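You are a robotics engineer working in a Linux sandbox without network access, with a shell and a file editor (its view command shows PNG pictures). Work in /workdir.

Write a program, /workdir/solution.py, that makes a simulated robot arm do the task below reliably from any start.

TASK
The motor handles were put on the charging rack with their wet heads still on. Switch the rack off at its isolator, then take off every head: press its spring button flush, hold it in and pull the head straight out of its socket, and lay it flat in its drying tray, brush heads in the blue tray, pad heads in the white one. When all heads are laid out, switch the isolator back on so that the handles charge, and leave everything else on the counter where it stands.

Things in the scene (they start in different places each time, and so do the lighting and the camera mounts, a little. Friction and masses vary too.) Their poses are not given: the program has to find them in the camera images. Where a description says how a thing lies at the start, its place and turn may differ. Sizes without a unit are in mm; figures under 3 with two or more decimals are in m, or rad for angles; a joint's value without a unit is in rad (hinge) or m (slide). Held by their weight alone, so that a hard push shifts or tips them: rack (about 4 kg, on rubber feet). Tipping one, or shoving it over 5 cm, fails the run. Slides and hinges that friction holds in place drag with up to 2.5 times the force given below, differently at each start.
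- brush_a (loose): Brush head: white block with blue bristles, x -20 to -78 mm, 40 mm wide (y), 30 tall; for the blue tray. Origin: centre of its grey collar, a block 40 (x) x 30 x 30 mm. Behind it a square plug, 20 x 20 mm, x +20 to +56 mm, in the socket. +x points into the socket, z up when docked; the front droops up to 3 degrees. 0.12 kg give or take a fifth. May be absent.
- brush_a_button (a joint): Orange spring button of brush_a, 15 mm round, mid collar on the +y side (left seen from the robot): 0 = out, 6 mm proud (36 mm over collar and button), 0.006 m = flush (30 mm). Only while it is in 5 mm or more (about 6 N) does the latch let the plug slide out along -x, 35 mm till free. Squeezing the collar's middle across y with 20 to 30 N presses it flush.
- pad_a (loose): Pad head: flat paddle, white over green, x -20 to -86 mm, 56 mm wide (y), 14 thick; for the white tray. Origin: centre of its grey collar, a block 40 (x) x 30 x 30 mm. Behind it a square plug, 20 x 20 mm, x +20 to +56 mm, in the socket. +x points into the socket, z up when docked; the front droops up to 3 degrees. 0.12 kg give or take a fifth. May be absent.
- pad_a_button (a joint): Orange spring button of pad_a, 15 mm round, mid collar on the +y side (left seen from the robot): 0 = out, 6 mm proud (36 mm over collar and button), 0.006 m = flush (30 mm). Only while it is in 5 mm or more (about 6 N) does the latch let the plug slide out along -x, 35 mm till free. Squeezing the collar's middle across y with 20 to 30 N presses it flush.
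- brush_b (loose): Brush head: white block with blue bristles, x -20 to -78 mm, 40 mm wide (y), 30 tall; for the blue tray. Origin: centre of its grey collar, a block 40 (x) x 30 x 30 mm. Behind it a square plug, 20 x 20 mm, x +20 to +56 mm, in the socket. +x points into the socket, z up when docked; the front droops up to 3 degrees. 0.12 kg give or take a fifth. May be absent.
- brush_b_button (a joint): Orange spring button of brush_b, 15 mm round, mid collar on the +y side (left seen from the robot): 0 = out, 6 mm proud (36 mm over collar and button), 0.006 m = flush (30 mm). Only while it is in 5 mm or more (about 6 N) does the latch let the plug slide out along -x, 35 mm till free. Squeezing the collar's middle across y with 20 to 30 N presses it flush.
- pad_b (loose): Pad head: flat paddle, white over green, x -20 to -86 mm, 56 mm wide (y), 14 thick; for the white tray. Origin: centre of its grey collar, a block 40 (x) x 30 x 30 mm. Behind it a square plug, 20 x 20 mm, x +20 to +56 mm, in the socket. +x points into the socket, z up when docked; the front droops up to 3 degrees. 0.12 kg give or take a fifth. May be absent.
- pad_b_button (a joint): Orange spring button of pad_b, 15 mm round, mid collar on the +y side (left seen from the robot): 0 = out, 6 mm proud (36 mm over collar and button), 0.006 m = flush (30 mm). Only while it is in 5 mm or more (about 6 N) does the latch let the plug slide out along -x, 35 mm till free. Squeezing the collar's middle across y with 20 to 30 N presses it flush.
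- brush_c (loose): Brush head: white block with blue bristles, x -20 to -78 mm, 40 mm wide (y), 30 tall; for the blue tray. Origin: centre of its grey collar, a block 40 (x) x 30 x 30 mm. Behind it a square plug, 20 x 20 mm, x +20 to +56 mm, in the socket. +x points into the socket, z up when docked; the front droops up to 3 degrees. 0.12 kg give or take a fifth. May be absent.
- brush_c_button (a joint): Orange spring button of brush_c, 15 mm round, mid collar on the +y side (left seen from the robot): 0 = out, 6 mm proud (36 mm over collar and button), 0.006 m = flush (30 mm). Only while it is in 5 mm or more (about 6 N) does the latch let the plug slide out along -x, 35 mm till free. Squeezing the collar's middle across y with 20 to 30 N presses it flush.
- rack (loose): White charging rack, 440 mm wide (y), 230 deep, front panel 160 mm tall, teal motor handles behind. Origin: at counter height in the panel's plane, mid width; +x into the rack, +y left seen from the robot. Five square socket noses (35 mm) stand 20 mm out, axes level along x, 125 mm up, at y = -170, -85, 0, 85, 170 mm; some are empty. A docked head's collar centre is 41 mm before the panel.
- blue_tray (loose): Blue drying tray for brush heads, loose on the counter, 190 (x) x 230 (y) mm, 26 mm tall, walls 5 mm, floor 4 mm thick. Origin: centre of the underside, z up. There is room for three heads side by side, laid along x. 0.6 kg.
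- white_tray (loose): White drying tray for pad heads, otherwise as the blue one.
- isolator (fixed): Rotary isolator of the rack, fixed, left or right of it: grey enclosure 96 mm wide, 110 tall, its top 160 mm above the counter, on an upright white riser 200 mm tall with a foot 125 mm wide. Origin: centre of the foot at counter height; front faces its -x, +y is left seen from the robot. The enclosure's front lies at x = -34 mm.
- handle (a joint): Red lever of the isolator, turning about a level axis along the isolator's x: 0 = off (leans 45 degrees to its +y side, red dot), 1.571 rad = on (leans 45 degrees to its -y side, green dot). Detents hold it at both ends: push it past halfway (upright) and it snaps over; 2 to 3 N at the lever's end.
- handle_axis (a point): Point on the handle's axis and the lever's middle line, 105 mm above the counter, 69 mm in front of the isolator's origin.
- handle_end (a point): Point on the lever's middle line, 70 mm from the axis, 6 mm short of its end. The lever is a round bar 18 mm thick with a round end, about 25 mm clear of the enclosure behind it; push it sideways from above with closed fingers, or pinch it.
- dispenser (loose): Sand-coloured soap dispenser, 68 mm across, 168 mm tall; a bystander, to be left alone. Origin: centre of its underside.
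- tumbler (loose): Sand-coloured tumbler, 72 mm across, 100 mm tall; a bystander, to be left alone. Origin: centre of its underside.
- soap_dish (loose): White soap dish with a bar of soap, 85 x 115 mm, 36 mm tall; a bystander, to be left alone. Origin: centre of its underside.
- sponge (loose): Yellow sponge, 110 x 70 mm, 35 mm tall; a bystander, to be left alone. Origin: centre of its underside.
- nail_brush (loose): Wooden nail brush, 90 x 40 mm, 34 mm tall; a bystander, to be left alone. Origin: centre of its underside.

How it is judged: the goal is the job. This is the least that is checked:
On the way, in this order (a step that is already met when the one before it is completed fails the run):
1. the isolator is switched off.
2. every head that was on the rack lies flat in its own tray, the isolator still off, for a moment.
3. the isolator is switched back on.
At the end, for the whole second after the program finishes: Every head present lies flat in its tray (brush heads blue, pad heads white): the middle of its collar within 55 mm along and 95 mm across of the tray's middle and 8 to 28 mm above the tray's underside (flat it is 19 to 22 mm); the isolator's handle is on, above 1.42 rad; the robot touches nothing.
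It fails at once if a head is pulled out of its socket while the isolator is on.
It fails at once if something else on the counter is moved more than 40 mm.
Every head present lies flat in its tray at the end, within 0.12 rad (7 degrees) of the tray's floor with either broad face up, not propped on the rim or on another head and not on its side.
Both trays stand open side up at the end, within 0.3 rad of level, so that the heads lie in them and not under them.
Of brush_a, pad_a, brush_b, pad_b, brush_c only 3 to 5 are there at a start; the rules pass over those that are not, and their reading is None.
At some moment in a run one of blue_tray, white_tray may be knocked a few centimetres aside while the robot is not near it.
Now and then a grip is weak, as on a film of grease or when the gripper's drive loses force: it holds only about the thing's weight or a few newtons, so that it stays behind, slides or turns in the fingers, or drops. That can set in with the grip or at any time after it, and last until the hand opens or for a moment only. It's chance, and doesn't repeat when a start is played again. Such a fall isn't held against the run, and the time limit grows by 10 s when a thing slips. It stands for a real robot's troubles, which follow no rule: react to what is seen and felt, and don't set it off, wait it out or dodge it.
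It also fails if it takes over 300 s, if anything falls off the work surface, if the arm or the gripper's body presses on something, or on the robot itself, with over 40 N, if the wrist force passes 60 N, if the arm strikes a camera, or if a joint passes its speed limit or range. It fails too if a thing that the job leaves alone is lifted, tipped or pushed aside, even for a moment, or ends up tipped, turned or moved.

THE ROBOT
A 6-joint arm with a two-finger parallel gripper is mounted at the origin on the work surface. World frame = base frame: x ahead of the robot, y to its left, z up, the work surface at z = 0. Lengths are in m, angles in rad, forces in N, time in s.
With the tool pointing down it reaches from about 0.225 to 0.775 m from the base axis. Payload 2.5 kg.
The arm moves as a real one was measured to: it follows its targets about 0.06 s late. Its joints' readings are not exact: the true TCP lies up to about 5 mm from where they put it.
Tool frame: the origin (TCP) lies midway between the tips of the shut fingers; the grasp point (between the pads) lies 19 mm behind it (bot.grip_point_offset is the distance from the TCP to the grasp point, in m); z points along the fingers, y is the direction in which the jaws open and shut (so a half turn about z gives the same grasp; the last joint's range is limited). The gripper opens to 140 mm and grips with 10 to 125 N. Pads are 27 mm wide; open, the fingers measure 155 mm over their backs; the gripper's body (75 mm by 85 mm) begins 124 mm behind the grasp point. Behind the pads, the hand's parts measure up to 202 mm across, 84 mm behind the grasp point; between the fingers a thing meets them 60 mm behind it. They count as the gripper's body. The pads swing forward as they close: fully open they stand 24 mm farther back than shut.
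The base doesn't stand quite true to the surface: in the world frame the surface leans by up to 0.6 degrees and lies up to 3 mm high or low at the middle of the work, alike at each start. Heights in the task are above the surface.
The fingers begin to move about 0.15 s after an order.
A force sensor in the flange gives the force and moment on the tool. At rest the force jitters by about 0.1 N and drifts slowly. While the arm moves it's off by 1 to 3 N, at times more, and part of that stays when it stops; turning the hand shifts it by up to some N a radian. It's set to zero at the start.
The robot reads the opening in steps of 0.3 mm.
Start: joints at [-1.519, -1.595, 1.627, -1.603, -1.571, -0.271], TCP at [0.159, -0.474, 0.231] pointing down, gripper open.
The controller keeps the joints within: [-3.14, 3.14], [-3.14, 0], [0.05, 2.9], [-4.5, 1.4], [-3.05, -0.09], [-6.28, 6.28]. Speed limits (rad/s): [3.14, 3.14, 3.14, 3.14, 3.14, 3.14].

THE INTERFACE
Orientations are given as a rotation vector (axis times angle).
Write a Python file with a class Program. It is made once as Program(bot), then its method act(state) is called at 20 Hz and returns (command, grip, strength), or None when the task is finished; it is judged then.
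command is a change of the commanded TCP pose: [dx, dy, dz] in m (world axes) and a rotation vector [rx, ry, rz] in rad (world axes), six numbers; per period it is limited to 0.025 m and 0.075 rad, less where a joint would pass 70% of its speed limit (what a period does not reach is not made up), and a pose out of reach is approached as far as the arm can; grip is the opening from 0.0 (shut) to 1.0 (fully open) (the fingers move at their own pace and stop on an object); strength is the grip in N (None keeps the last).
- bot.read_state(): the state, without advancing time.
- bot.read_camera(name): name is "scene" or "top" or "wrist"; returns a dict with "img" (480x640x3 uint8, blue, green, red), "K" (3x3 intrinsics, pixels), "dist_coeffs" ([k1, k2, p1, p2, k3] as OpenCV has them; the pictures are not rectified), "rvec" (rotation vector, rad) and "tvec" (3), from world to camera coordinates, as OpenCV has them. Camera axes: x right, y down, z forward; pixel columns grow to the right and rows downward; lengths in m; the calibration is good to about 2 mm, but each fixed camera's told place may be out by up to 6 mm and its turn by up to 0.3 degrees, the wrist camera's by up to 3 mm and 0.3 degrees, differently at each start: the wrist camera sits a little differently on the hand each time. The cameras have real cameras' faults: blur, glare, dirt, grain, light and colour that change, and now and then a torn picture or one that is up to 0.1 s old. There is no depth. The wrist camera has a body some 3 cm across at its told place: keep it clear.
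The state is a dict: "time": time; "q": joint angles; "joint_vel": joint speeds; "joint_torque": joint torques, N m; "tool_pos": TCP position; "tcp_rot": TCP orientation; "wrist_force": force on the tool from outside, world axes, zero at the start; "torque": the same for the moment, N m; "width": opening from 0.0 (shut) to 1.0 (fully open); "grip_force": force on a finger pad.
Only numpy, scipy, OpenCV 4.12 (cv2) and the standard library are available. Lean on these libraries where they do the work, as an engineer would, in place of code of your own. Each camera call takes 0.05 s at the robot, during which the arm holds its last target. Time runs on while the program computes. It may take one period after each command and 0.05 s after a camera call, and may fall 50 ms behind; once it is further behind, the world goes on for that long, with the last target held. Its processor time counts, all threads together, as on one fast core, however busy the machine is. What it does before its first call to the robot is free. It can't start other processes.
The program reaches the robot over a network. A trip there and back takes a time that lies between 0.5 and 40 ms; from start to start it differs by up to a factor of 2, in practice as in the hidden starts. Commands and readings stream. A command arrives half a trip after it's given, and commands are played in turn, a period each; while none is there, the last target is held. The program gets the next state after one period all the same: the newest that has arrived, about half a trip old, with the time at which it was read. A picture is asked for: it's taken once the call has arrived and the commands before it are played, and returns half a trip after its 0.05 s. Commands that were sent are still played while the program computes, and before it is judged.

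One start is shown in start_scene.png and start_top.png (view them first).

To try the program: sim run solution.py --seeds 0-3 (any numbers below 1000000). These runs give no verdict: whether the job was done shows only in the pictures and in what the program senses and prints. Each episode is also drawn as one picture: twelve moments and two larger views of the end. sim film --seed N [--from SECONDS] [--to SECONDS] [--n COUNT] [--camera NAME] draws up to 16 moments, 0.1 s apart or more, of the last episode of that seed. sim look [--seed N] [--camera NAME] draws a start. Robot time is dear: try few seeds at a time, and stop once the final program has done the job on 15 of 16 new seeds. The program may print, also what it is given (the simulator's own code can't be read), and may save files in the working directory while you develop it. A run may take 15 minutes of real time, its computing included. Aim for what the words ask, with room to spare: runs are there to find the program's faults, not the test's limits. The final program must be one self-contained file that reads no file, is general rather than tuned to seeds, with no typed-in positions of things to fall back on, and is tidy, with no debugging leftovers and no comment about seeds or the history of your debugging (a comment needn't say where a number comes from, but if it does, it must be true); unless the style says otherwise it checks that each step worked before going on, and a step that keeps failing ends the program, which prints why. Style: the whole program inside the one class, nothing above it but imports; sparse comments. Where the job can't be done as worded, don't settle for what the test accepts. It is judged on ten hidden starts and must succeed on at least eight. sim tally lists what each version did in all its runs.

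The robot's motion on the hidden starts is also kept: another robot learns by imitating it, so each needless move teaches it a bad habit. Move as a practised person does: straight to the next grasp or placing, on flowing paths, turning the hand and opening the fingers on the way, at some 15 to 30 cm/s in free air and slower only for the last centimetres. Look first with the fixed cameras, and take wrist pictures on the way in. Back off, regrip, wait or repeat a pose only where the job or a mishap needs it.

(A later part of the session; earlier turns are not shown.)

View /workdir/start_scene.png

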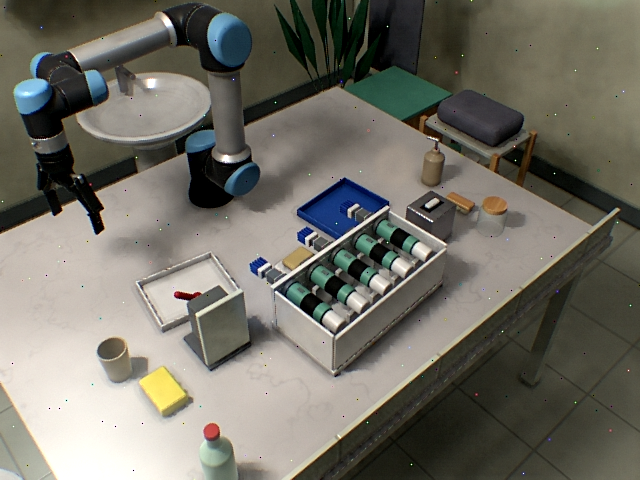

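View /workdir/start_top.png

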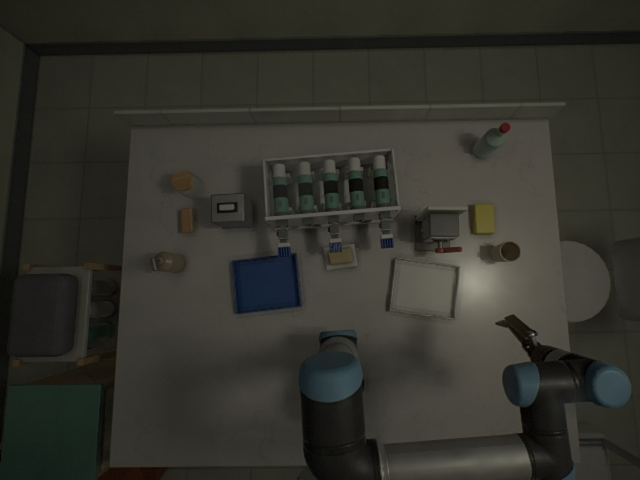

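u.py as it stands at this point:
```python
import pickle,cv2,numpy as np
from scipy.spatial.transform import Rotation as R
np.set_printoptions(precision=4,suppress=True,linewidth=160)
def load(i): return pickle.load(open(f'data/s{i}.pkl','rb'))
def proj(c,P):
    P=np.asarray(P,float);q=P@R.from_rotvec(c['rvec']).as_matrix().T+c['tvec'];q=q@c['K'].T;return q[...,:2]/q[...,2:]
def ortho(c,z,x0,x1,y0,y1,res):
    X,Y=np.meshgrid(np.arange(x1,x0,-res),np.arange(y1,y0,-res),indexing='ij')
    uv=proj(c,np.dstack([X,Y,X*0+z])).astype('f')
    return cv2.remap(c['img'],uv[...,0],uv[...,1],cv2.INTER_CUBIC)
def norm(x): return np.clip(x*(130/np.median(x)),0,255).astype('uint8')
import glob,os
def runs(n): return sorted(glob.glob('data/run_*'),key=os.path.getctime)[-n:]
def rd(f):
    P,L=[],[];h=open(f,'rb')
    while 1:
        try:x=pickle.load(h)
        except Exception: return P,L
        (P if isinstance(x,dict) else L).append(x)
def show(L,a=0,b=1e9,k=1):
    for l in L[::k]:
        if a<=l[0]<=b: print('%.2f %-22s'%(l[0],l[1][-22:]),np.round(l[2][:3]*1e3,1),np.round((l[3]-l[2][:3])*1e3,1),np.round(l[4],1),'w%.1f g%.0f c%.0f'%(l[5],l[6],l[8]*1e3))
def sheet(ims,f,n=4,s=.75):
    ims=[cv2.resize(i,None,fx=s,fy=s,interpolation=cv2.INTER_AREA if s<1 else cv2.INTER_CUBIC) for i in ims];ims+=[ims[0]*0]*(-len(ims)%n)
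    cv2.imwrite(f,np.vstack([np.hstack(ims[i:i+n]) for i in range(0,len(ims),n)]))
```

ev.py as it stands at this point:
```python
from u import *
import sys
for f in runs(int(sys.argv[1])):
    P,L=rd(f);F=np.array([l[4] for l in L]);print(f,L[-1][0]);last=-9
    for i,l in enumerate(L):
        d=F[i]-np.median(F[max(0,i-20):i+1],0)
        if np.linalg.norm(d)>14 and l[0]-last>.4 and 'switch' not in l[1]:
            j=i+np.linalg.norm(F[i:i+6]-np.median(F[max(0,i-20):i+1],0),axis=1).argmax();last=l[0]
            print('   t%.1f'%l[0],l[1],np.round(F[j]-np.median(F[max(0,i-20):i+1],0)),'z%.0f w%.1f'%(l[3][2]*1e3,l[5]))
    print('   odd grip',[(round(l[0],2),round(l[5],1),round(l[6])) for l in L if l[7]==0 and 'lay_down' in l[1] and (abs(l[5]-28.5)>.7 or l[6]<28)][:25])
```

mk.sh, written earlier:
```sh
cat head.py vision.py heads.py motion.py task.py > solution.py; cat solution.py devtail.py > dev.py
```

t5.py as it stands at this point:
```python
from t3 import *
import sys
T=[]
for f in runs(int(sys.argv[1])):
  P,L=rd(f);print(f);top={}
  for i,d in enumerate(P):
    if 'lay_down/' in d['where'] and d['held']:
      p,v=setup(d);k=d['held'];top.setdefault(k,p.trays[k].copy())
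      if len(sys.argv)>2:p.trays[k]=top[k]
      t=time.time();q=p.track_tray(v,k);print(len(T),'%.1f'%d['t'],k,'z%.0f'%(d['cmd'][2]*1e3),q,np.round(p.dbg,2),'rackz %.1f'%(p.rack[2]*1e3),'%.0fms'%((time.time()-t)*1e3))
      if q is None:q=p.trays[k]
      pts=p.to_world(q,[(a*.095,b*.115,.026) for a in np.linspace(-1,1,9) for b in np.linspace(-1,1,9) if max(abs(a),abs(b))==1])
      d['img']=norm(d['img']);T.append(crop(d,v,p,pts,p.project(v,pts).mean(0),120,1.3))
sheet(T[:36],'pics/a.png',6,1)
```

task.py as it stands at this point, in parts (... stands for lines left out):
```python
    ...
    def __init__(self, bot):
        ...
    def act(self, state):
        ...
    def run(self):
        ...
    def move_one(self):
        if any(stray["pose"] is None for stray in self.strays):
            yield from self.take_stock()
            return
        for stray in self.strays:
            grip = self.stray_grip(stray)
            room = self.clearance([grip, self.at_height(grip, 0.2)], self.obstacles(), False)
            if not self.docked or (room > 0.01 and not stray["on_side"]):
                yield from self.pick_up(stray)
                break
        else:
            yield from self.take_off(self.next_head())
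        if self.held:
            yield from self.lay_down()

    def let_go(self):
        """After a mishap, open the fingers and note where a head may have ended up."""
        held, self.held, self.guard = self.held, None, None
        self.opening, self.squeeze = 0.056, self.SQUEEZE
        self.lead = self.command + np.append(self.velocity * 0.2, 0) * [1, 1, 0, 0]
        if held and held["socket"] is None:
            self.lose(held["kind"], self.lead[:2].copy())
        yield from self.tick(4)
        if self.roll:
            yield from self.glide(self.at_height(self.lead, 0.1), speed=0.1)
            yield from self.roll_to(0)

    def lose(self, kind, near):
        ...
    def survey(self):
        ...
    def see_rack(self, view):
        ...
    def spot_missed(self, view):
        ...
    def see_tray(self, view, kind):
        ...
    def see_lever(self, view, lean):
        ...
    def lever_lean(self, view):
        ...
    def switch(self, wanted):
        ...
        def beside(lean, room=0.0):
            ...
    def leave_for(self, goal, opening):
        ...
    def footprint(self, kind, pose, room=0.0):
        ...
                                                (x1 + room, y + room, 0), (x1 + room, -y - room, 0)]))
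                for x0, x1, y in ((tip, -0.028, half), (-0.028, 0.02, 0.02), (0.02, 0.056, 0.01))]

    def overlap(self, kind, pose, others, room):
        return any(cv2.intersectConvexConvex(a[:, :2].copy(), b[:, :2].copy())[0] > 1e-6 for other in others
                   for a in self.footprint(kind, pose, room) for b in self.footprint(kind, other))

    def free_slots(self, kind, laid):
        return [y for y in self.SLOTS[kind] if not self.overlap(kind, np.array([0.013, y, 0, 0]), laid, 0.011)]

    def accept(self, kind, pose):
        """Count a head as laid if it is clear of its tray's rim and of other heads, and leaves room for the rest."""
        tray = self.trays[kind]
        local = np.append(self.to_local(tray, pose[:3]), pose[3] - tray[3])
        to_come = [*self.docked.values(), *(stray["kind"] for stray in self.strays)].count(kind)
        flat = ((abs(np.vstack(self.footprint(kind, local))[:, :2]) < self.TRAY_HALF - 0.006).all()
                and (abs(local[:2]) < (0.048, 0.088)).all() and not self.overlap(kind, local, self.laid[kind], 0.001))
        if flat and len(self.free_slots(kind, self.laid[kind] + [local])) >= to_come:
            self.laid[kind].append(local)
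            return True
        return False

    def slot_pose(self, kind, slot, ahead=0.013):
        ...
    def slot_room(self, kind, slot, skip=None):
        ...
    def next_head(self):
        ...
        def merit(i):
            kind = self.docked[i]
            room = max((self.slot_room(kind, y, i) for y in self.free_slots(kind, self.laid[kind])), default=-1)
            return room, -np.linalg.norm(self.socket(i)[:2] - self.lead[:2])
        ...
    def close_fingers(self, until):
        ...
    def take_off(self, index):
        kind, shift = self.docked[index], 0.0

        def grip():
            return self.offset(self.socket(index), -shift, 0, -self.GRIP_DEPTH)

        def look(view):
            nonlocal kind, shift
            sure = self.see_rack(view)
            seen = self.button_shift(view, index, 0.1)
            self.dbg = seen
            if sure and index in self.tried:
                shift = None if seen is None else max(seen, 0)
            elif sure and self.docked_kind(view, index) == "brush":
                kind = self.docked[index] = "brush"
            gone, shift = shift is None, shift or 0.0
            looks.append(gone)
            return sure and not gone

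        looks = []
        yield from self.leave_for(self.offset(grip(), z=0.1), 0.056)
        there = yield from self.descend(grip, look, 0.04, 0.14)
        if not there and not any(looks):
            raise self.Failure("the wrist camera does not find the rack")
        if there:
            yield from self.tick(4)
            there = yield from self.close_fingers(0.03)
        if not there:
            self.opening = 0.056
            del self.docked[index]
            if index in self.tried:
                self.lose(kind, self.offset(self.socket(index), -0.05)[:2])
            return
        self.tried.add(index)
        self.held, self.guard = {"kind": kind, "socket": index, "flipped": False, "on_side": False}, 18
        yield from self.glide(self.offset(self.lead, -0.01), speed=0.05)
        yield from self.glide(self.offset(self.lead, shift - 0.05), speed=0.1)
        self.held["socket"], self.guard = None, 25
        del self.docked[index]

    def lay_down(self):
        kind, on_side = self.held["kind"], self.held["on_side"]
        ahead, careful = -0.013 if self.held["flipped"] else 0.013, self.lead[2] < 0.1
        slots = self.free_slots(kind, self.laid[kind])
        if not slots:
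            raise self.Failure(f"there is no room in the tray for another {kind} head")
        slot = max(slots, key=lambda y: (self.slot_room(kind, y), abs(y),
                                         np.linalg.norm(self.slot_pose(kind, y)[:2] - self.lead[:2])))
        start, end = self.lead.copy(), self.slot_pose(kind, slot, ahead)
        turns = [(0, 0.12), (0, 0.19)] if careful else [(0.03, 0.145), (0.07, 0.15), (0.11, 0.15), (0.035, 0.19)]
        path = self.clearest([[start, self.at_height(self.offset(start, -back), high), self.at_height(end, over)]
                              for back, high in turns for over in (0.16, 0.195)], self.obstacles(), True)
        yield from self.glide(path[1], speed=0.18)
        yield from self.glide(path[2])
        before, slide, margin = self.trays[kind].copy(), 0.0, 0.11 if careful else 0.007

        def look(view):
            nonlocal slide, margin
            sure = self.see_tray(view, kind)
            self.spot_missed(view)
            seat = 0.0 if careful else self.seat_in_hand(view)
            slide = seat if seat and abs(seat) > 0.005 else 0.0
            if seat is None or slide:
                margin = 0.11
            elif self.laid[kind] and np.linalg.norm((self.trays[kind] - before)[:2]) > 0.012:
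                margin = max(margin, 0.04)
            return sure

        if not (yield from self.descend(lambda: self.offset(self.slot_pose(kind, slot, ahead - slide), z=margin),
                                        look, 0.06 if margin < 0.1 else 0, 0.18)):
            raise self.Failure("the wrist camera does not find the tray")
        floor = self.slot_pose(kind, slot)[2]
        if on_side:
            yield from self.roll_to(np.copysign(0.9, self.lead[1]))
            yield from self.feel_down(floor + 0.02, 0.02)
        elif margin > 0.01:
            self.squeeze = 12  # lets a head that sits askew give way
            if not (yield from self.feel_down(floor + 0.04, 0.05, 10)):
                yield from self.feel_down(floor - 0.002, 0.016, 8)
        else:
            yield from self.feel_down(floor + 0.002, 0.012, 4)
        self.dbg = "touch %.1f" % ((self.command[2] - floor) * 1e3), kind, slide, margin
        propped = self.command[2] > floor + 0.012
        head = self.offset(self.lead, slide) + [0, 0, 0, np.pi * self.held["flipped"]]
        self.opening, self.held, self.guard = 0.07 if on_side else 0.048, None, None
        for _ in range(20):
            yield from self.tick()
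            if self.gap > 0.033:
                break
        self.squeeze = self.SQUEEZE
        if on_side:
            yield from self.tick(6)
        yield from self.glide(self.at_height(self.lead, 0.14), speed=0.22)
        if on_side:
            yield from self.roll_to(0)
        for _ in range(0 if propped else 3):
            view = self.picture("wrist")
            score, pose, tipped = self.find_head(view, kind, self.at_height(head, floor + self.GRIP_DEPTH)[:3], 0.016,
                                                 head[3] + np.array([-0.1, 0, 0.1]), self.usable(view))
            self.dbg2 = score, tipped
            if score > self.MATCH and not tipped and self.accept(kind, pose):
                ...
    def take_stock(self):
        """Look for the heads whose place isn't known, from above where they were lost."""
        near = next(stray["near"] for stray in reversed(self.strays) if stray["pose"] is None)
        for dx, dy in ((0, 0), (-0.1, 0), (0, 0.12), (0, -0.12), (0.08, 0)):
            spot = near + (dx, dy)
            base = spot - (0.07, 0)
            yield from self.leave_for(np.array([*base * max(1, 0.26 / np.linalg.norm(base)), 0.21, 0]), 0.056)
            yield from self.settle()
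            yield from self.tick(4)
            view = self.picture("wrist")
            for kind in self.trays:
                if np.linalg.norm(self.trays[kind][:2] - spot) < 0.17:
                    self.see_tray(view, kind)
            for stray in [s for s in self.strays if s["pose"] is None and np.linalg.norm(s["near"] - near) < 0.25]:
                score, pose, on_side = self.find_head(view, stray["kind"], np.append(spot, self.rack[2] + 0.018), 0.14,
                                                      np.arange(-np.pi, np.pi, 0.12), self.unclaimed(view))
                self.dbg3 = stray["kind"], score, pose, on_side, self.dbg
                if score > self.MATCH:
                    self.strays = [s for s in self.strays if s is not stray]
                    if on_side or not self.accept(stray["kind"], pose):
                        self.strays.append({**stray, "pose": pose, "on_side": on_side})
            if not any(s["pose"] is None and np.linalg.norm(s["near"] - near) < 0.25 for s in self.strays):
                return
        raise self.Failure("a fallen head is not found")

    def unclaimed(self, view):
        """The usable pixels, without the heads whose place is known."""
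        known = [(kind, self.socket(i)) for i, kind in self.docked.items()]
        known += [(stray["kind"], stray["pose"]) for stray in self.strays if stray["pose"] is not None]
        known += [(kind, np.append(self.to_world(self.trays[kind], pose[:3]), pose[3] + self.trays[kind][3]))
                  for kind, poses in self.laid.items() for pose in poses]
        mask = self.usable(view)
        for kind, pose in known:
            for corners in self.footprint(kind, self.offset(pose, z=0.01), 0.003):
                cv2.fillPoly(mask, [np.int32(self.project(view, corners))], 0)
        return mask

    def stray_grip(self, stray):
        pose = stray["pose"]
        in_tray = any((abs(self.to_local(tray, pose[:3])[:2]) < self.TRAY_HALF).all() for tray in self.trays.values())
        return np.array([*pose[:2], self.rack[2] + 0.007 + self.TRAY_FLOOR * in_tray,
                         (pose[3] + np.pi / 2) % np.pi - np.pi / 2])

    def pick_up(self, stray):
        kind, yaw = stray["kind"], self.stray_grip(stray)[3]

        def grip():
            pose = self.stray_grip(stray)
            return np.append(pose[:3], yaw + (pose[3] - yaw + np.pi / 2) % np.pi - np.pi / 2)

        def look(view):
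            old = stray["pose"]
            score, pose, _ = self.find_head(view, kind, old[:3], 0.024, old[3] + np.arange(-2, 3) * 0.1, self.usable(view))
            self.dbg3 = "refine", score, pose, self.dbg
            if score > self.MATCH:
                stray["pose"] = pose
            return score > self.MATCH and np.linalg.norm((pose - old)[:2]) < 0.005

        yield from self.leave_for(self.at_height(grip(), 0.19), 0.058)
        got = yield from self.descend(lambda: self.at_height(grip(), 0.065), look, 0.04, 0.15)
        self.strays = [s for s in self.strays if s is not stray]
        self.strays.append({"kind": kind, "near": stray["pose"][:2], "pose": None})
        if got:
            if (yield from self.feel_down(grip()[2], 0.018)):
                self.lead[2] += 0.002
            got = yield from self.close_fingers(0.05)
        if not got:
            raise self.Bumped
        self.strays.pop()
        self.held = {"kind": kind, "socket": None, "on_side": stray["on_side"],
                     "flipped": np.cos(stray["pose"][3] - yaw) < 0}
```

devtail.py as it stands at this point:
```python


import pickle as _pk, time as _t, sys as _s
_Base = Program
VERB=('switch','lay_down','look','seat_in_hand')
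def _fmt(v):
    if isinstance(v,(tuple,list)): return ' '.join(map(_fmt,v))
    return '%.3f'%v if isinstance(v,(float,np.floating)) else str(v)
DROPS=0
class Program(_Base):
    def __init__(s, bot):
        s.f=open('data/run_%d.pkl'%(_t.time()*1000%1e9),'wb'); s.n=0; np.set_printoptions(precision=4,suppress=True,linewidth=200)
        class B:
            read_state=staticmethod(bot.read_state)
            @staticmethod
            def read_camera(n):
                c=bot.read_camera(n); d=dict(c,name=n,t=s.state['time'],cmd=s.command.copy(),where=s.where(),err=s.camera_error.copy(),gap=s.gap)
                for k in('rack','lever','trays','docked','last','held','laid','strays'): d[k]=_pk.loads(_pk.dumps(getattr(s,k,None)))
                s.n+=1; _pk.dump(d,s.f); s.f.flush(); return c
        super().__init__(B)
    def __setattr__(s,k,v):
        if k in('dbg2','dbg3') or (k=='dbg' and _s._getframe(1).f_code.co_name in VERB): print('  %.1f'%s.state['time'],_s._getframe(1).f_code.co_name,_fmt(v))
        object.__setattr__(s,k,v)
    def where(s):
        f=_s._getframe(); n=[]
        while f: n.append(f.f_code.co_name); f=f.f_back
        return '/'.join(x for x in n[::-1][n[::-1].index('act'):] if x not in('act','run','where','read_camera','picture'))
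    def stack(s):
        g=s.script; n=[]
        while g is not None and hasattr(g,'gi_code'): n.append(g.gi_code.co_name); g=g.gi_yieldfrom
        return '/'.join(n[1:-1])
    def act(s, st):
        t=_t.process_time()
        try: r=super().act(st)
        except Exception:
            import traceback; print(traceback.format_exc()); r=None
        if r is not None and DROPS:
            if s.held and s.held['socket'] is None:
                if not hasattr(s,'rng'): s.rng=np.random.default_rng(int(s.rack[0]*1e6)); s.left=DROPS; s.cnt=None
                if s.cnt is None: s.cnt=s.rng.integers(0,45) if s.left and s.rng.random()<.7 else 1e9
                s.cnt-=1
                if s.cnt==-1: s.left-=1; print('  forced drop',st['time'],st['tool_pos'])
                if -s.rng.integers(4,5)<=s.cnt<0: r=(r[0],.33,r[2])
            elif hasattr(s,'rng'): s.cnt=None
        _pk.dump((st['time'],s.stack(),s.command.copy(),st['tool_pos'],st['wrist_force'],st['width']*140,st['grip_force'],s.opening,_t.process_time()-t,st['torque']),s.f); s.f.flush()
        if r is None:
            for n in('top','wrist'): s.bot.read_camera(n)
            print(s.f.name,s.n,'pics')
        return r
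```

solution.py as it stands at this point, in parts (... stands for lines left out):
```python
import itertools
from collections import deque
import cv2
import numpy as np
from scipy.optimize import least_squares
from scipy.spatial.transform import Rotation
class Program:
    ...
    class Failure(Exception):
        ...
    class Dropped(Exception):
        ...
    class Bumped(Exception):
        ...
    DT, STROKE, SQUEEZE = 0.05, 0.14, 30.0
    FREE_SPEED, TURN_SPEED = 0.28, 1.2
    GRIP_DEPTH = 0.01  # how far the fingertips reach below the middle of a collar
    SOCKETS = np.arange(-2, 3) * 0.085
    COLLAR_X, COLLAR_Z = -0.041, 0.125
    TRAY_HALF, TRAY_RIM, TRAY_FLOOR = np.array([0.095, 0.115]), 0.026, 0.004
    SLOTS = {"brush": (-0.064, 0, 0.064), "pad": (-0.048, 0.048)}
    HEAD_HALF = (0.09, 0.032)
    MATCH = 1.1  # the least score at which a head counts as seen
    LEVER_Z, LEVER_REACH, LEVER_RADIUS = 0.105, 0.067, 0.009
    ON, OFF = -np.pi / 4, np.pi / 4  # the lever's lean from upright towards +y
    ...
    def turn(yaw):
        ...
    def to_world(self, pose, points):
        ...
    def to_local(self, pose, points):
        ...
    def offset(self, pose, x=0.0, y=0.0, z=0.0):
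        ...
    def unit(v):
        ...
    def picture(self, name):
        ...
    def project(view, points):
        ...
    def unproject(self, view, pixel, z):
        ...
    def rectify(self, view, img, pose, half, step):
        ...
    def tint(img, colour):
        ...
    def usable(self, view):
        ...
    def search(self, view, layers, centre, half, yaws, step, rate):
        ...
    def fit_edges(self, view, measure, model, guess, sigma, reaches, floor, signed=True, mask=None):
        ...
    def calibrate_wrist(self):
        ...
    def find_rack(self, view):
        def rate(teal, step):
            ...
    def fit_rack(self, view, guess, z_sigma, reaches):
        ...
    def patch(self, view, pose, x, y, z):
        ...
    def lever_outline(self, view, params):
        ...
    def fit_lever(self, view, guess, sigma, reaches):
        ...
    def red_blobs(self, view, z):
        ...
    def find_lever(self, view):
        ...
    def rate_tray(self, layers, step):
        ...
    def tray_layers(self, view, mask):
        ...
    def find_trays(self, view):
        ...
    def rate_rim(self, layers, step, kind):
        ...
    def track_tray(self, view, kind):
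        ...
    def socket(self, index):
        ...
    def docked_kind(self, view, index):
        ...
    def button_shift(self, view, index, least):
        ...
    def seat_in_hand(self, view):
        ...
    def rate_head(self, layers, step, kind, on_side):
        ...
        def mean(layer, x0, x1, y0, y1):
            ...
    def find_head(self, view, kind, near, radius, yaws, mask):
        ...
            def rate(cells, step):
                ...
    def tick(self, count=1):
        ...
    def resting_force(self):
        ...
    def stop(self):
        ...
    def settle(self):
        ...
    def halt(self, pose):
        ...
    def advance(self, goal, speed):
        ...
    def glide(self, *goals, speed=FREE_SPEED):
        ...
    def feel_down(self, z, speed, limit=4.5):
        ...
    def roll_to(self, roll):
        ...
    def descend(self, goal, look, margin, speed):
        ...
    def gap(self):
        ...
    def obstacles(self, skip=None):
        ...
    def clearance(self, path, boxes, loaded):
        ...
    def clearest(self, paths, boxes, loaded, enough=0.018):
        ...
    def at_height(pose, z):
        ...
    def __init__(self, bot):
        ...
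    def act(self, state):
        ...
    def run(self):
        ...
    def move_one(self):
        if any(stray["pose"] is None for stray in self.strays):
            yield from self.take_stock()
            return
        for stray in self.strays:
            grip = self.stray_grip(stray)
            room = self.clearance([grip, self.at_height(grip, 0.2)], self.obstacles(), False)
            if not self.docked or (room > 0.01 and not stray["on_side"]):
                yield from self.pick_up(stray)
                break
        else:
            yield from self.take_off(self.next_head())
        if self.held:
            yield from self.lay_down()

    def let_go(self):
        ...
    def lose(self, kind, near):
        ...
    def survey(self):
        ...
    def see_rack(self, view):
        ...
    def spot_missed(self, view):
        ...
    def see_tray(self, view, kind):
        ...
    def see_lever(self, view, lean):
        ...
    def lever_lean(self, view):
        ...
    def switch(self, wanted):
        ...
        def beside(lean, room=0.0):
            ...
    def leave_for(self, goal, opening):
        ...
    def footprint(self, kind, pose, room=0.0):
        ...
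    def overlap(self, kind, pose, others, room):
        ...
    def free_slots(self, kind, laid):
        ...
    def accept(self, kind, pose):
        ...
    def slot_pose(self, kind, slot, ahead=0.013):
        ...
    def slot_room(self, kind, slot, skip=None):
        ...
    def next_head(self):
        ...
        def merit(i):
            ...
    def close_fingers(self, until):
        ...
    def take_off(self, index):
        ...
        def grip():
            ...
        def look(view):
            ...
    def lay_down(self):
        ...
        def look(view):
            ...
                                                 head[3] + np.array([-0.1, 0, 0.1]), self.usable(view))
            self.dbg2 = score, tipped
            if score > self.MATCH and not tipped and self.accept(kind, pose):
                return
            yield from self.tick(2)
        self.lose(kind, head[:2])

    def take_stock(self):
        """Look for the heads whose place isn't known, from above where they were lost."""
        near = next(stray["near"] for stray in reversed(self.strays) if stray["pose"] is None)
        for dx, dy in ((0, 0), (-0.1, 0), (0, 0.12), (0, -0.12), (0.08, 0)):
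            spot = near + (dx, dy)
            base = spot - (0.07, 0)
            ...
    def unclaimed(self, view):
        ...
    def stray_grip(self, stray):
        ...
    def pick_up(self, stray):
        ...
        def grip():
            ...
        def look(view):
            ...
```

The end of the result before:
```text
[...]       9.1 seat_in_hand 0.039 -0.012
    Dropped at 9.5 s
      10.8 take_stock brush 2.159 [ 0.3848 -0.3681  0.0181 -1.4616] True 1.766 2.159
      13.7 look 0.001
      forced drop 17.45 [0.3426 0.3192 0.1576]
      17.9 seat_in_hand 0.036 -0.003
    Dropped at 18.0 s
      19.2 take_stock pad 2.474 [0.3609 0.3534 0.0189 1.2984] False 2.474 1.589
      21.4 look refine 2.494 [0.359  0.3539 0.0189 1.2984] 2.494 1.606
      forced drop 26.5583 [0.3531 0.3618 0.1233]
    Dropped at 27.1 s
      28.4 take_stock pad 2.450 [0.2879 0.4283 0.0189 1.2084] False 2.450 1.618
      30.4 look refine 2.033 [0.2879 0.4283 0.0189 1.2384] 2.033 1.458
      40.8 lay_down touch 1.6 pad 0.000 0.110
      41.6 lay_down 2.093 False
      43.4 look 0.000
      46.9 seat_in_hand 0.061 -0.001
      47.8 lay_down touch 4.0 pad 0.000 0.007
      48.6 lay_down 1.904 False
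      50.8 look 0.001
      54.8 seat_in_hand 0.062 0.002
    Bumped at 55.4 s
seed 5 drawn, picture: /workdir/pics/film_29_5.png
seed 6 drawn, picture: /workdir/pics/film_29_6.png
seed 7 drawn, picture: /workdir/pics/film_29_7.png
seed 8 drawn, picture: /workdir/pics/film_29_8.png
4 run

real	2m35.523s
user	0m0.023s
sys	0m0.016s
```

```bash
cd /workdir; cat > t8.py <<'E'
from u import *
import sys
T=[]
for f in runs(int(sys.argv[1])):
  P,L=rd(f);print(f,L[-1][0])
  for i,d in enumerate(P):
    if 'take_stock' in d['where'] or d is P[-1]:
      im=norm(d['img'][:400,40:600]).copy();cv2.putText(im,'%s %.1f'%(f[-7:-4],d['t']),(5,25),0,.9,(0,0,255),2);T.append(im)
sheet(T[:30],'pics/a.png',5,.68)
E
python3 t8.py 4; python3 ev.py 4 | grep -v odd
```

View /workdir/pics/a.png

```text
data/run_220635155.pkl 50.3417
data/run_220635157.pkl 55.3583
data/run_220635232.pkl 61.7167
data/run_220635235.pkl 91.3
data/run_220635155.pkl 50.3417
   t24.0 move_one/pick_up/close_fingers/settle [-5. -2. 22.] z27 w58.1
   t34.5 move_one/lay_down [-11.  -7.  35.] z18 w28.8
   t41.6 let_go [-11.  -9.  34.] z17 w28.8
data/run_220635157.pkl 55.3583
   t34.7 move_one/pick_up/close_fingers [-11.   4.  12.] z12 w29.6
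   t55.4 let_go [ 1. 13. 48.] z59 w28.8
data/run_220635232.pkl 61.7167
   t27.7 move_one/lay_down [-7. 13. 34.] z15 w28.8
   t57.7 move_one/lay_down [-5. 15. 33.] z14 w28.8
data/run_220635235.pkl 91.3
   t18.2 move_one/pick_up/close_fingers [-7. -5. 34.] z7 w40.0
   t47.5 move_one/lay_down [-7. -4. 21.] z13 w28.8
   t55.1 move_one/lay_down [ 7.  1. 23.] z19 w28.2
   t77.7 move_one/lay_down [-12.  -6.  29.] z13 w28.8
   t87.1 move_one/lay_down [ 0.  1. 14.] z15 w28.8
```

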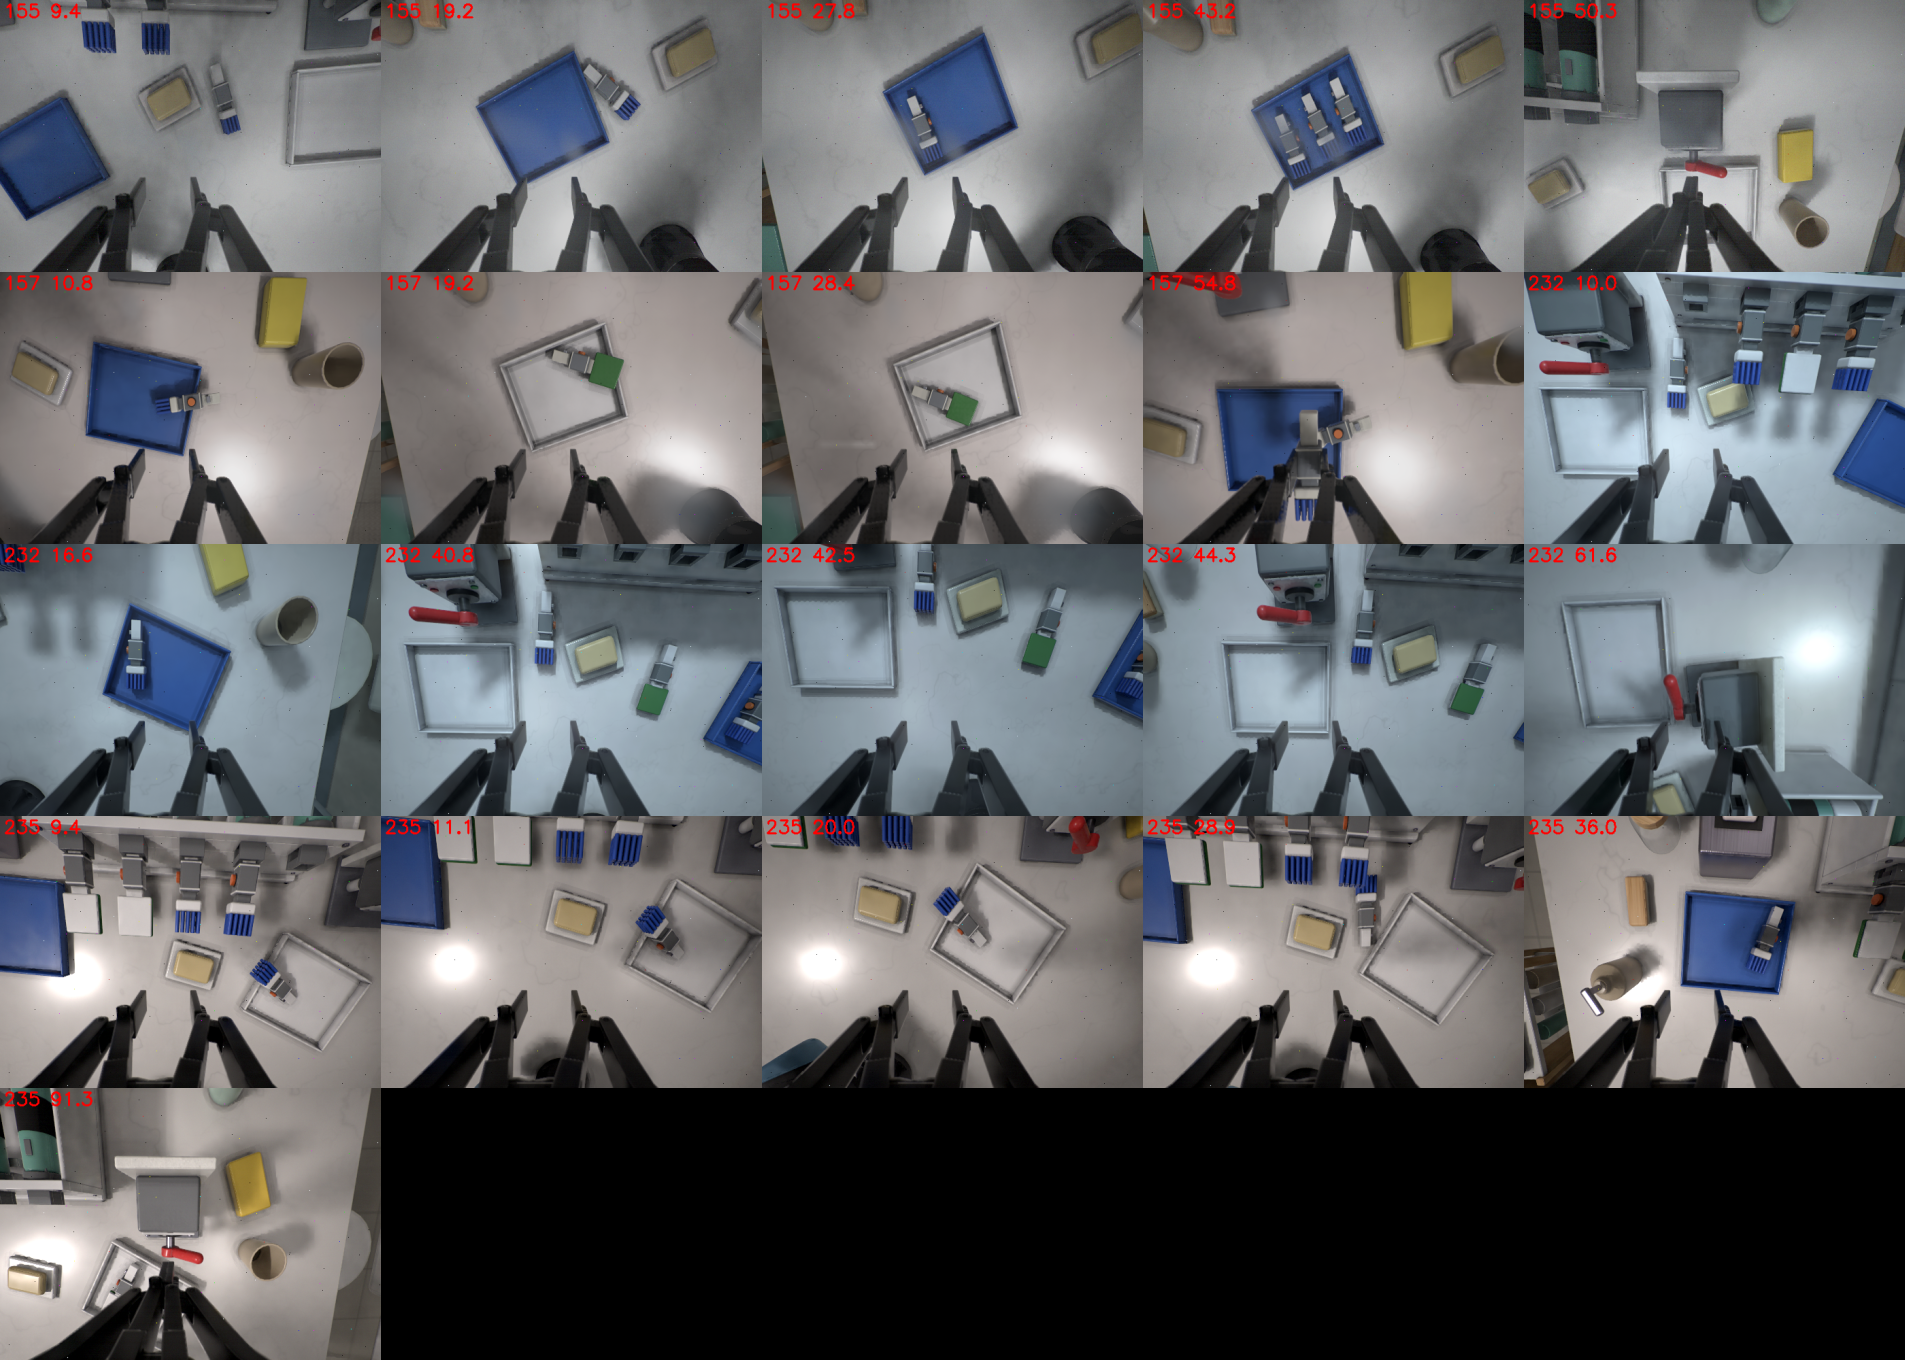

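```bash
cd /workdir; python3 - <<'E'
s=open('task.py').read()
def rep(a,b):
    global s
    assert a in s,a
    s=s.replace(a,b)
a=s.index("        for stray in self.strays:\n            grip");b=s.index("        if self.held:\n            yield from self.lay_down")
s=s[:a]+'''        stray = max(self.strays, key=self.stray_merit, default=None)
        if stray and self.stray_room(stray) > (0.008 if self.docked else -0.005):
            yield from self.pick_up(stray)
        elif self.docked:
            yield from self.take_off(self.next_head())
        else:
            raise self.Failure("a fallen head lies where the hand cannot get at it")
'''+s[b:]
rep("self.lose(held[\"kind\"], self.lead[:2].copy())","self.lose(held[\"kind\"], self.command[:2] - 0.15 * self.velocity[:2])")
rep("        self.lead = self.command + np.append(self.velocity * 0.2, 0) * [1, 1, 0, 0]\n","        self.lead = self.command + np.append(self.velocity[:2] * 0.2, (0, 0))\n")
rep('''    def free_slots(self, kind, laid):
        return [y for y in self.SLOTS[kind] if not self.overlap(kind, np.array([0.013, y, 0, 0]), laid, 0.011)]
''','''    def in_tray(self, kind, pose):
        return np.append(self.to_local(self.trays[kind], pose[:3]), pose[3] - self.trays[kind][3])

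    def free_slots(self, kind, taken=None):
        if taken is None:
            taken = self.laid[kind] + [self.in_tray(kind, s["pose"]) for s in self.strays if s["pose"] is not None]
        return [y for y in self.SLOTS[kind] if not self.overlap(kind, np.array([0.013, y, 0, 0]), taken, 0.011)]
''')
rep('''        tray = self.trays[kind]
        local = np.append(self.to_local(tray, pose[:3]), pose[3] - tray[3])
''','''        local = self.in_tray(kind, pose)
''')
rep("self.free_slots(kind, self.laid[kind])","self.free_slots(kind)")
rep('''    def pick_up(self''','''    def stray_room(self, stray):
        grip = self.stray_grip(stray)
        return self.clearance([grip, self.at_height(grip, 0.2)], self.obstacles(), False)

    def stray_merit(self, stray):
        """Fallen heads that can be reached come first, and of those the ones that block a tray."""
        return min(self.stray_room(stray), 0.01), -min(np.linalg.norm((t - stray["pose"])[:2]) for t in self.trays.values())

    def pick_up(self''')
rep('''        known = [(kind, self.socket(i)) for i, kind in self.docked.items()]
        known += [(stray''','''        known = [(stray''')
rep('''        for kind, pose in known:
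''','''        for frame, centre, half in self.obstacles():
            corners = self.to_world(frame, centre + half * np.array(list(itertools.product((-1, 1), repeat=3))))
            cv2.fillConvexPoly(mask, cv2.convexHull(np.int32(self.project(view, corners))), 0)
        for kind, pose in known:
''')
rep("without the heads whose place is known","without the rack, the isolator and the heads whose place is known")
rep("for dx, dy in ((0, 0), (-0.1, 0), (0, 0.12), (0, -0.12), (0.08, 0)):","back = -np.sign(near[1] - self.rack[1])\n        for dx, dy in ((0, 0), (0, 0.2 * back), (-0.14, 0), (0, -0.2 * back), (0.1, 0), (0.05, 0.4 * back)):")
rep("self.rack[2] + 0.018), 0.14,","self.rack[2] + 0.018), 0.16,")
rep("                if score > self.MATCH:\n                    self.strays = [","                if score > self.MATCH + 0.2:\n                    self.strays = [")
rep("lambda: self.at_height(grip(), 0.065), look, 0.04","lambda: self.at_height(grip(), 0.055), look, 0.05")
rep("0.11 if careful else 0.007","0.035 if careful else 0.008")
rep("look, 0.06 if margin < 0.1 else 0, 0.18)","look, 0.06, 0.18)")
rep('''        before, slide, margin = self.trays[kind].copy(), 0.0, 0.035 if careful else 0.008
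''','''        before, slide = self.trays[kind].copy(), 0.0
        margin = 0.06 if on_side else 0.035 if careful else 0.008
''')
rep('''        floor = self.slot_pose(kind, slot)[2]
        if on_side:
            yield from self.roll_to(np.copysign(0.9, self.lead[1]))
            yield from self.feel_down(floor + 0.02, 0.02)''','''        floor, self.guard = self.slot_pose(kind, slot)[2], None
        if on_side:
            yield from self.roll_to(np.copysign(self.TIP_OVER, self.lead[1]))
            yield from self.feel_down(floor + 0.022, 0.016)''')
rep("yield from self.feel_down(floor - 0.002, 0.016, 8)","yield from self.feel_down(floor + 0.003, 0.016, 8)")
rep("self.feel_down(floor + 0.002, 0.012, 4)","self.feel_down(floor + 0.006, 0.01, 4)")
rep("self.opening, self.held, self.guard = 0.07 if on_side else 0.048, None, None","self.opening, self.held = 0.048, None")
rep('''            yield from self.tick(6)
        yield from self.glide(self.at_height(self.lead, 0.14), speed=0.22)
        if on_side:
            yield from self.roll_to(0)
''','''            yield from self.tick(4)
            yield from self.glide(self.offset(self.lead, 0, -0.05 * np.sin(self.roll), 0.05 * np.cos(self.roll)), speed=0.12)
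            yield from self.roll_to(0)
        yield from self.glide(self.at_height(self.lead, 0.14), speed=0.22)
''')
open('task.py','w').write(s)
s=open('head.py').read()
rep("    MATCH =","    TIP_OVER = 0.95  # the roll at which a head held on its side falls flat\n    MATCH =")
open('head.py','w').write(s)
s=open('devtail.py').read()
rep("-s.rng.integers(4,5)<=s.cnt<0","-2<=s.cnt<0")
rep("DROPS=0\n","DROPS=0\nSIDE=0\n")
rep("    def where(s)",'''    def lay_down(s):
        if SIDE and s.held['kind']=='brush' and not hasattr(s,'sided') and len(s.laid['brush'])>=SIDE-1:
            s.sided=1; s.held['on_side']=True; s.TIP_OVER=1.2
            yield from super().lay_down(); s.TIP_OVER=_Base.TIP_OVER
        else: yield from super().lay_down()
    def where(s)''')
open('devtail.py','w').write(s)
E
echo "sed 's/^SIDE=0/SIDE=1/' dev.py > devside.py" >> mk.sh; sh mk.sh; sim run devside.py --seeds 6,15;python3 t8.py 2; python3 ev.py 2 | grep -v odd
```

```text
seed 6: ran (41.98 s, 0.72 s of it while the program computed)
  peaks (forces smoothed over 0.04 s; joint_speed as a share of its limit): {'wrist_N': 30.97, 'joint_speed': 0.47}
  printed:
      4.2 switch 0.808
      5.4 look 0.002
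      5.6 look 0.000
      9.8 seat_in_hand 0.062 -0.002
      10.0 seat_in_hand 0.062 -0.002
      14.5 lay_down touch 22.2 brush 0.000 0.060
      18.4 take_stock brush 2.013 [0.3086 0.3866 0.0207 0.1584] False 2.013 1.786
      21.1 look 0.001
      24.1 seat_in_hand 0.050 -0.001
      24.2 seat_in_hand 0.048 -0.001
      27.5 lay_down touch 3.7 brush 0.000 0.040
      28.3 lay_down 1.915 False
      30.0 look 0.001
      33.6 seat_in_hand 0.049 -0.001
      34.5 lay_down touch 6.2 brush 0.000 0.008
      35.3 lay_down 1.957 False
      40.2 switch -0.799
    data/run_220854395.pkl 22 pics
seed 15: ran (50.5 s, 0.84 s of it while the program computed)
  peaks (forces smoothed over 0.04 s; joint_speed as a share of its limit): {'wrist_N': 14.54, 'joint_speed': 0.42}
  printed:
      6.0 switch 0.836
      7.2 look -0.000
      7.3 look 0.000
      10.5 seat_in_hand 0.062 -0.001
      15.0 lay_down touch 22.2 brush 0.000 0.060
      18.8 take_stock brush 2.277 [ 0.3595  0.4348  0.0232 -0.0816] False 2.277 1.914
      20.4 look refine 2.480 [ 0.3615  0.4346  0.0232 -0.0816] 2.480 2.084
      28.5 lay_down touch 3.1 brush 0.000 0.035
      29.3 lay_down 2.378 False
      31.2 look 0.001
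      35.3 seat_in_hand 0.062 -0.001
      36.2 lay_down touch 6.2 brush 0.000 0.008
      37.0 lay_down 2.326 False
      39.6 look 0.001
      43.7 seat_in_hand 0.062 -0.001
      44.7 lay_down touch 6.2 brush 0.000 0.008
      45.5 lay_down 2.362 False
      48.7 switch -0.794
    data/run_220854381.pkl 23 pics
seed 6 drawn, picture: /workdir/pics/film_31_6.png
seed 15 drawn, picture: /workdir/pics/film_31_15.png
2 run
data/run_220854395.pkl 40.5333
data/run_220854381.pkl 49.05
data/run_220854395.pkl 40.5333
   t14.8 move_one/lay_down/lay_down [-4.  2. 16.] z36 w47.7
   t27.5 move_one/lay_down/lay_down [-10.  -6.  34.] z18 w28.8
data/run_220854381.pkl 49.05
```

```bash
cd /workdir; sim film --seed 15 --from 14.9 --to 16.4 --n 12 --camera wrist
```

```text
picture: /workdir/pics/part_0_15.png
```

View /workdir/pics/part_0_15.png

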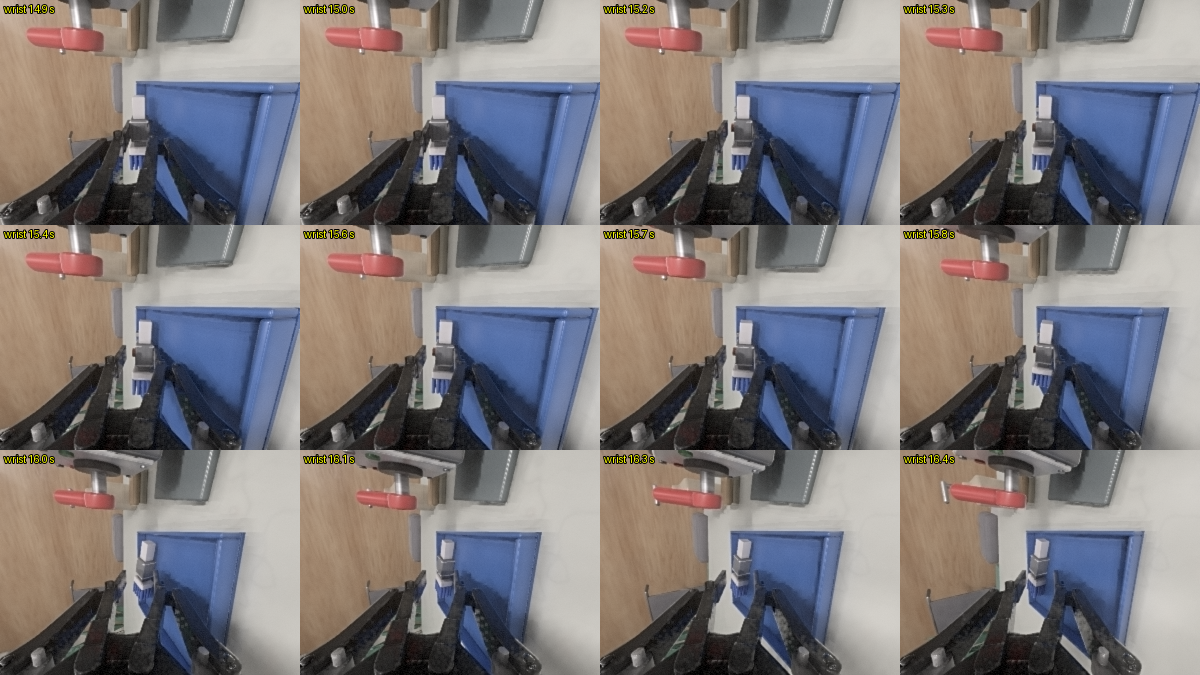

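```bash
cd /workdir; python3 - <<'E'
s=open('task.py').read()
def rep(a,b):
    global s
    assert a in s,a
    s=s.replace(a,b)
rep("self.feel_down(floor + 0.022, 0.016)","self.feel_down(floor + 0.008, 0.016)")
rep("self.opening, self.held = 0.048, None","self.opening, self.held = self.gap + 0.006 if on_side else 0.048, None")
rep('''            yield from self.tick(4)
            yield from self.glide(self.offset(self.lead, 0, -0.05 * np.sin(self.roll), 0.05 * np.cos(self.roll)), speed=0.12)
            yield from self.roll_to(0)
''','''            yield from self.glide(self.offset(self.lead, 0, -0.04 * np.sign(self.roll), 0.004), speed=0.06)
            yield from self.glide(self.offset(self.lead, z=0.06), speed=0.12)
            self.opening = 0.048
            yield from self.roll_to(0)
''')
rep("self.rack[2] + 0.007 + self.TRAY_FLOOR * in_tray,","self.rack[2] + (0.016 if stray[\"on_side\"] else 0.007) + self.TRAY_FLOOR * in_tray,")
open('task.py','w').write(s)
E
sed -i 's/s.TIP_OVER=1.2/s.TIP_OVER=1.12/' devtail.py; sh mk.sh; sim run devside.py --seeds 6,15;python3 t8.py 2; python3 ev.py 2 | grep -v odd
```

```text
seed 6: ran (42.57 s, 0.78 s of it while the program computed)
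  peaks (forces smoothed over 0.04 s; joint_speed as a share of its limit): {'wrist_N': 27.34, 'joint_speed': 0.47}
  printed:
      4.1 switch 0.819
      5.3 look 0.000
      5.5 look -0.000
      9.7 seat_in_hand 0.062 -0.002
      9.9 seat_in_hand 0.062 -0.002
      14.7 lay_down touch 16.0 brush 0.000 0.060
      19.0 take_stock brush 1.809 [0.2857 0.3932 0.0209 0.7584] False 1.809 1.784
      21.7 look 0.001
      24.7 seat_in_hand 0.051 -0.002
      24.8 seat_in_hand 0.046 0.001
      28.1 lay_down touch 3.7 brush 0.000 0.040
      28.9 lay_down 1.959 False
      30.6 look 0.001
      34.1 seat_in_hand 0.047 -0.001
      35.1 lay_down touch 6.2 brush 0.000 0.008
      35.9 lay_down 1.987 False
      40.8 switch -0.843
    data/run_220975444.pkl 21 pics
seed 15: ran (57.45 s, 0.79 s of it while the program computed)
  peaks (forces smoothed over 0.04 s; joint_speed as a share of its limit): {'wrist_N': 17.41, 'joint_speed': 0.4}
  printed:
      6.0 switch 0.836
      7.2 look -0.000
      7.4 look 0.000
      10.5 seat_in_hand 0.062 0.009
      18.2 lay_down touch 15.6 brush 0.009 0.110
      22.4 take_stock brush 2.493 [0.3682 0.3957 0.0232 0.0084] False 2.493 2.090
      23.9 look refine 2.518 [0.3702 0.3957 0.0232 0.0084] 2.518 2.162
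      31.9 lay_down touch 3.1 brush 0.000 0.035
      32.7 lay_down 2.353 False
      34.6 look 0.001
      38.7 seat_in_hand 0.062 -0.001
      39.6 lay_down touch 6.2 brush 0.000 0.008
      40.4 lay_down 2.373 False
      43.0 look 0.001
      47.1 seat_in_hand 0.062 0.012
      51.6 lay_down touch 3.1 brush 0.012 0.110
      52.4 lay_down 2.369 False
      55.6 switch -0.794
    data/run_220975428.pkl 23 pics
seed 6 drawn, picture: /workdir/pics/film_33_6.png
seed 15 drawn, picture: /workdir/pics/film_33_15.png
2 run
data/run_220975444.pkl 41.125
data/run_220975428.pkl 56.0
data/run_220975444.pkl 41.125
   t28.1 move_one/lay_down/lay_down [-10.  -6.  32.] z18 w28.8
data/run_220975428.pkl 56.0
   t31.9 move_one/lay_down/lay_down [-8. -4. 19.] z16 w28.8
```

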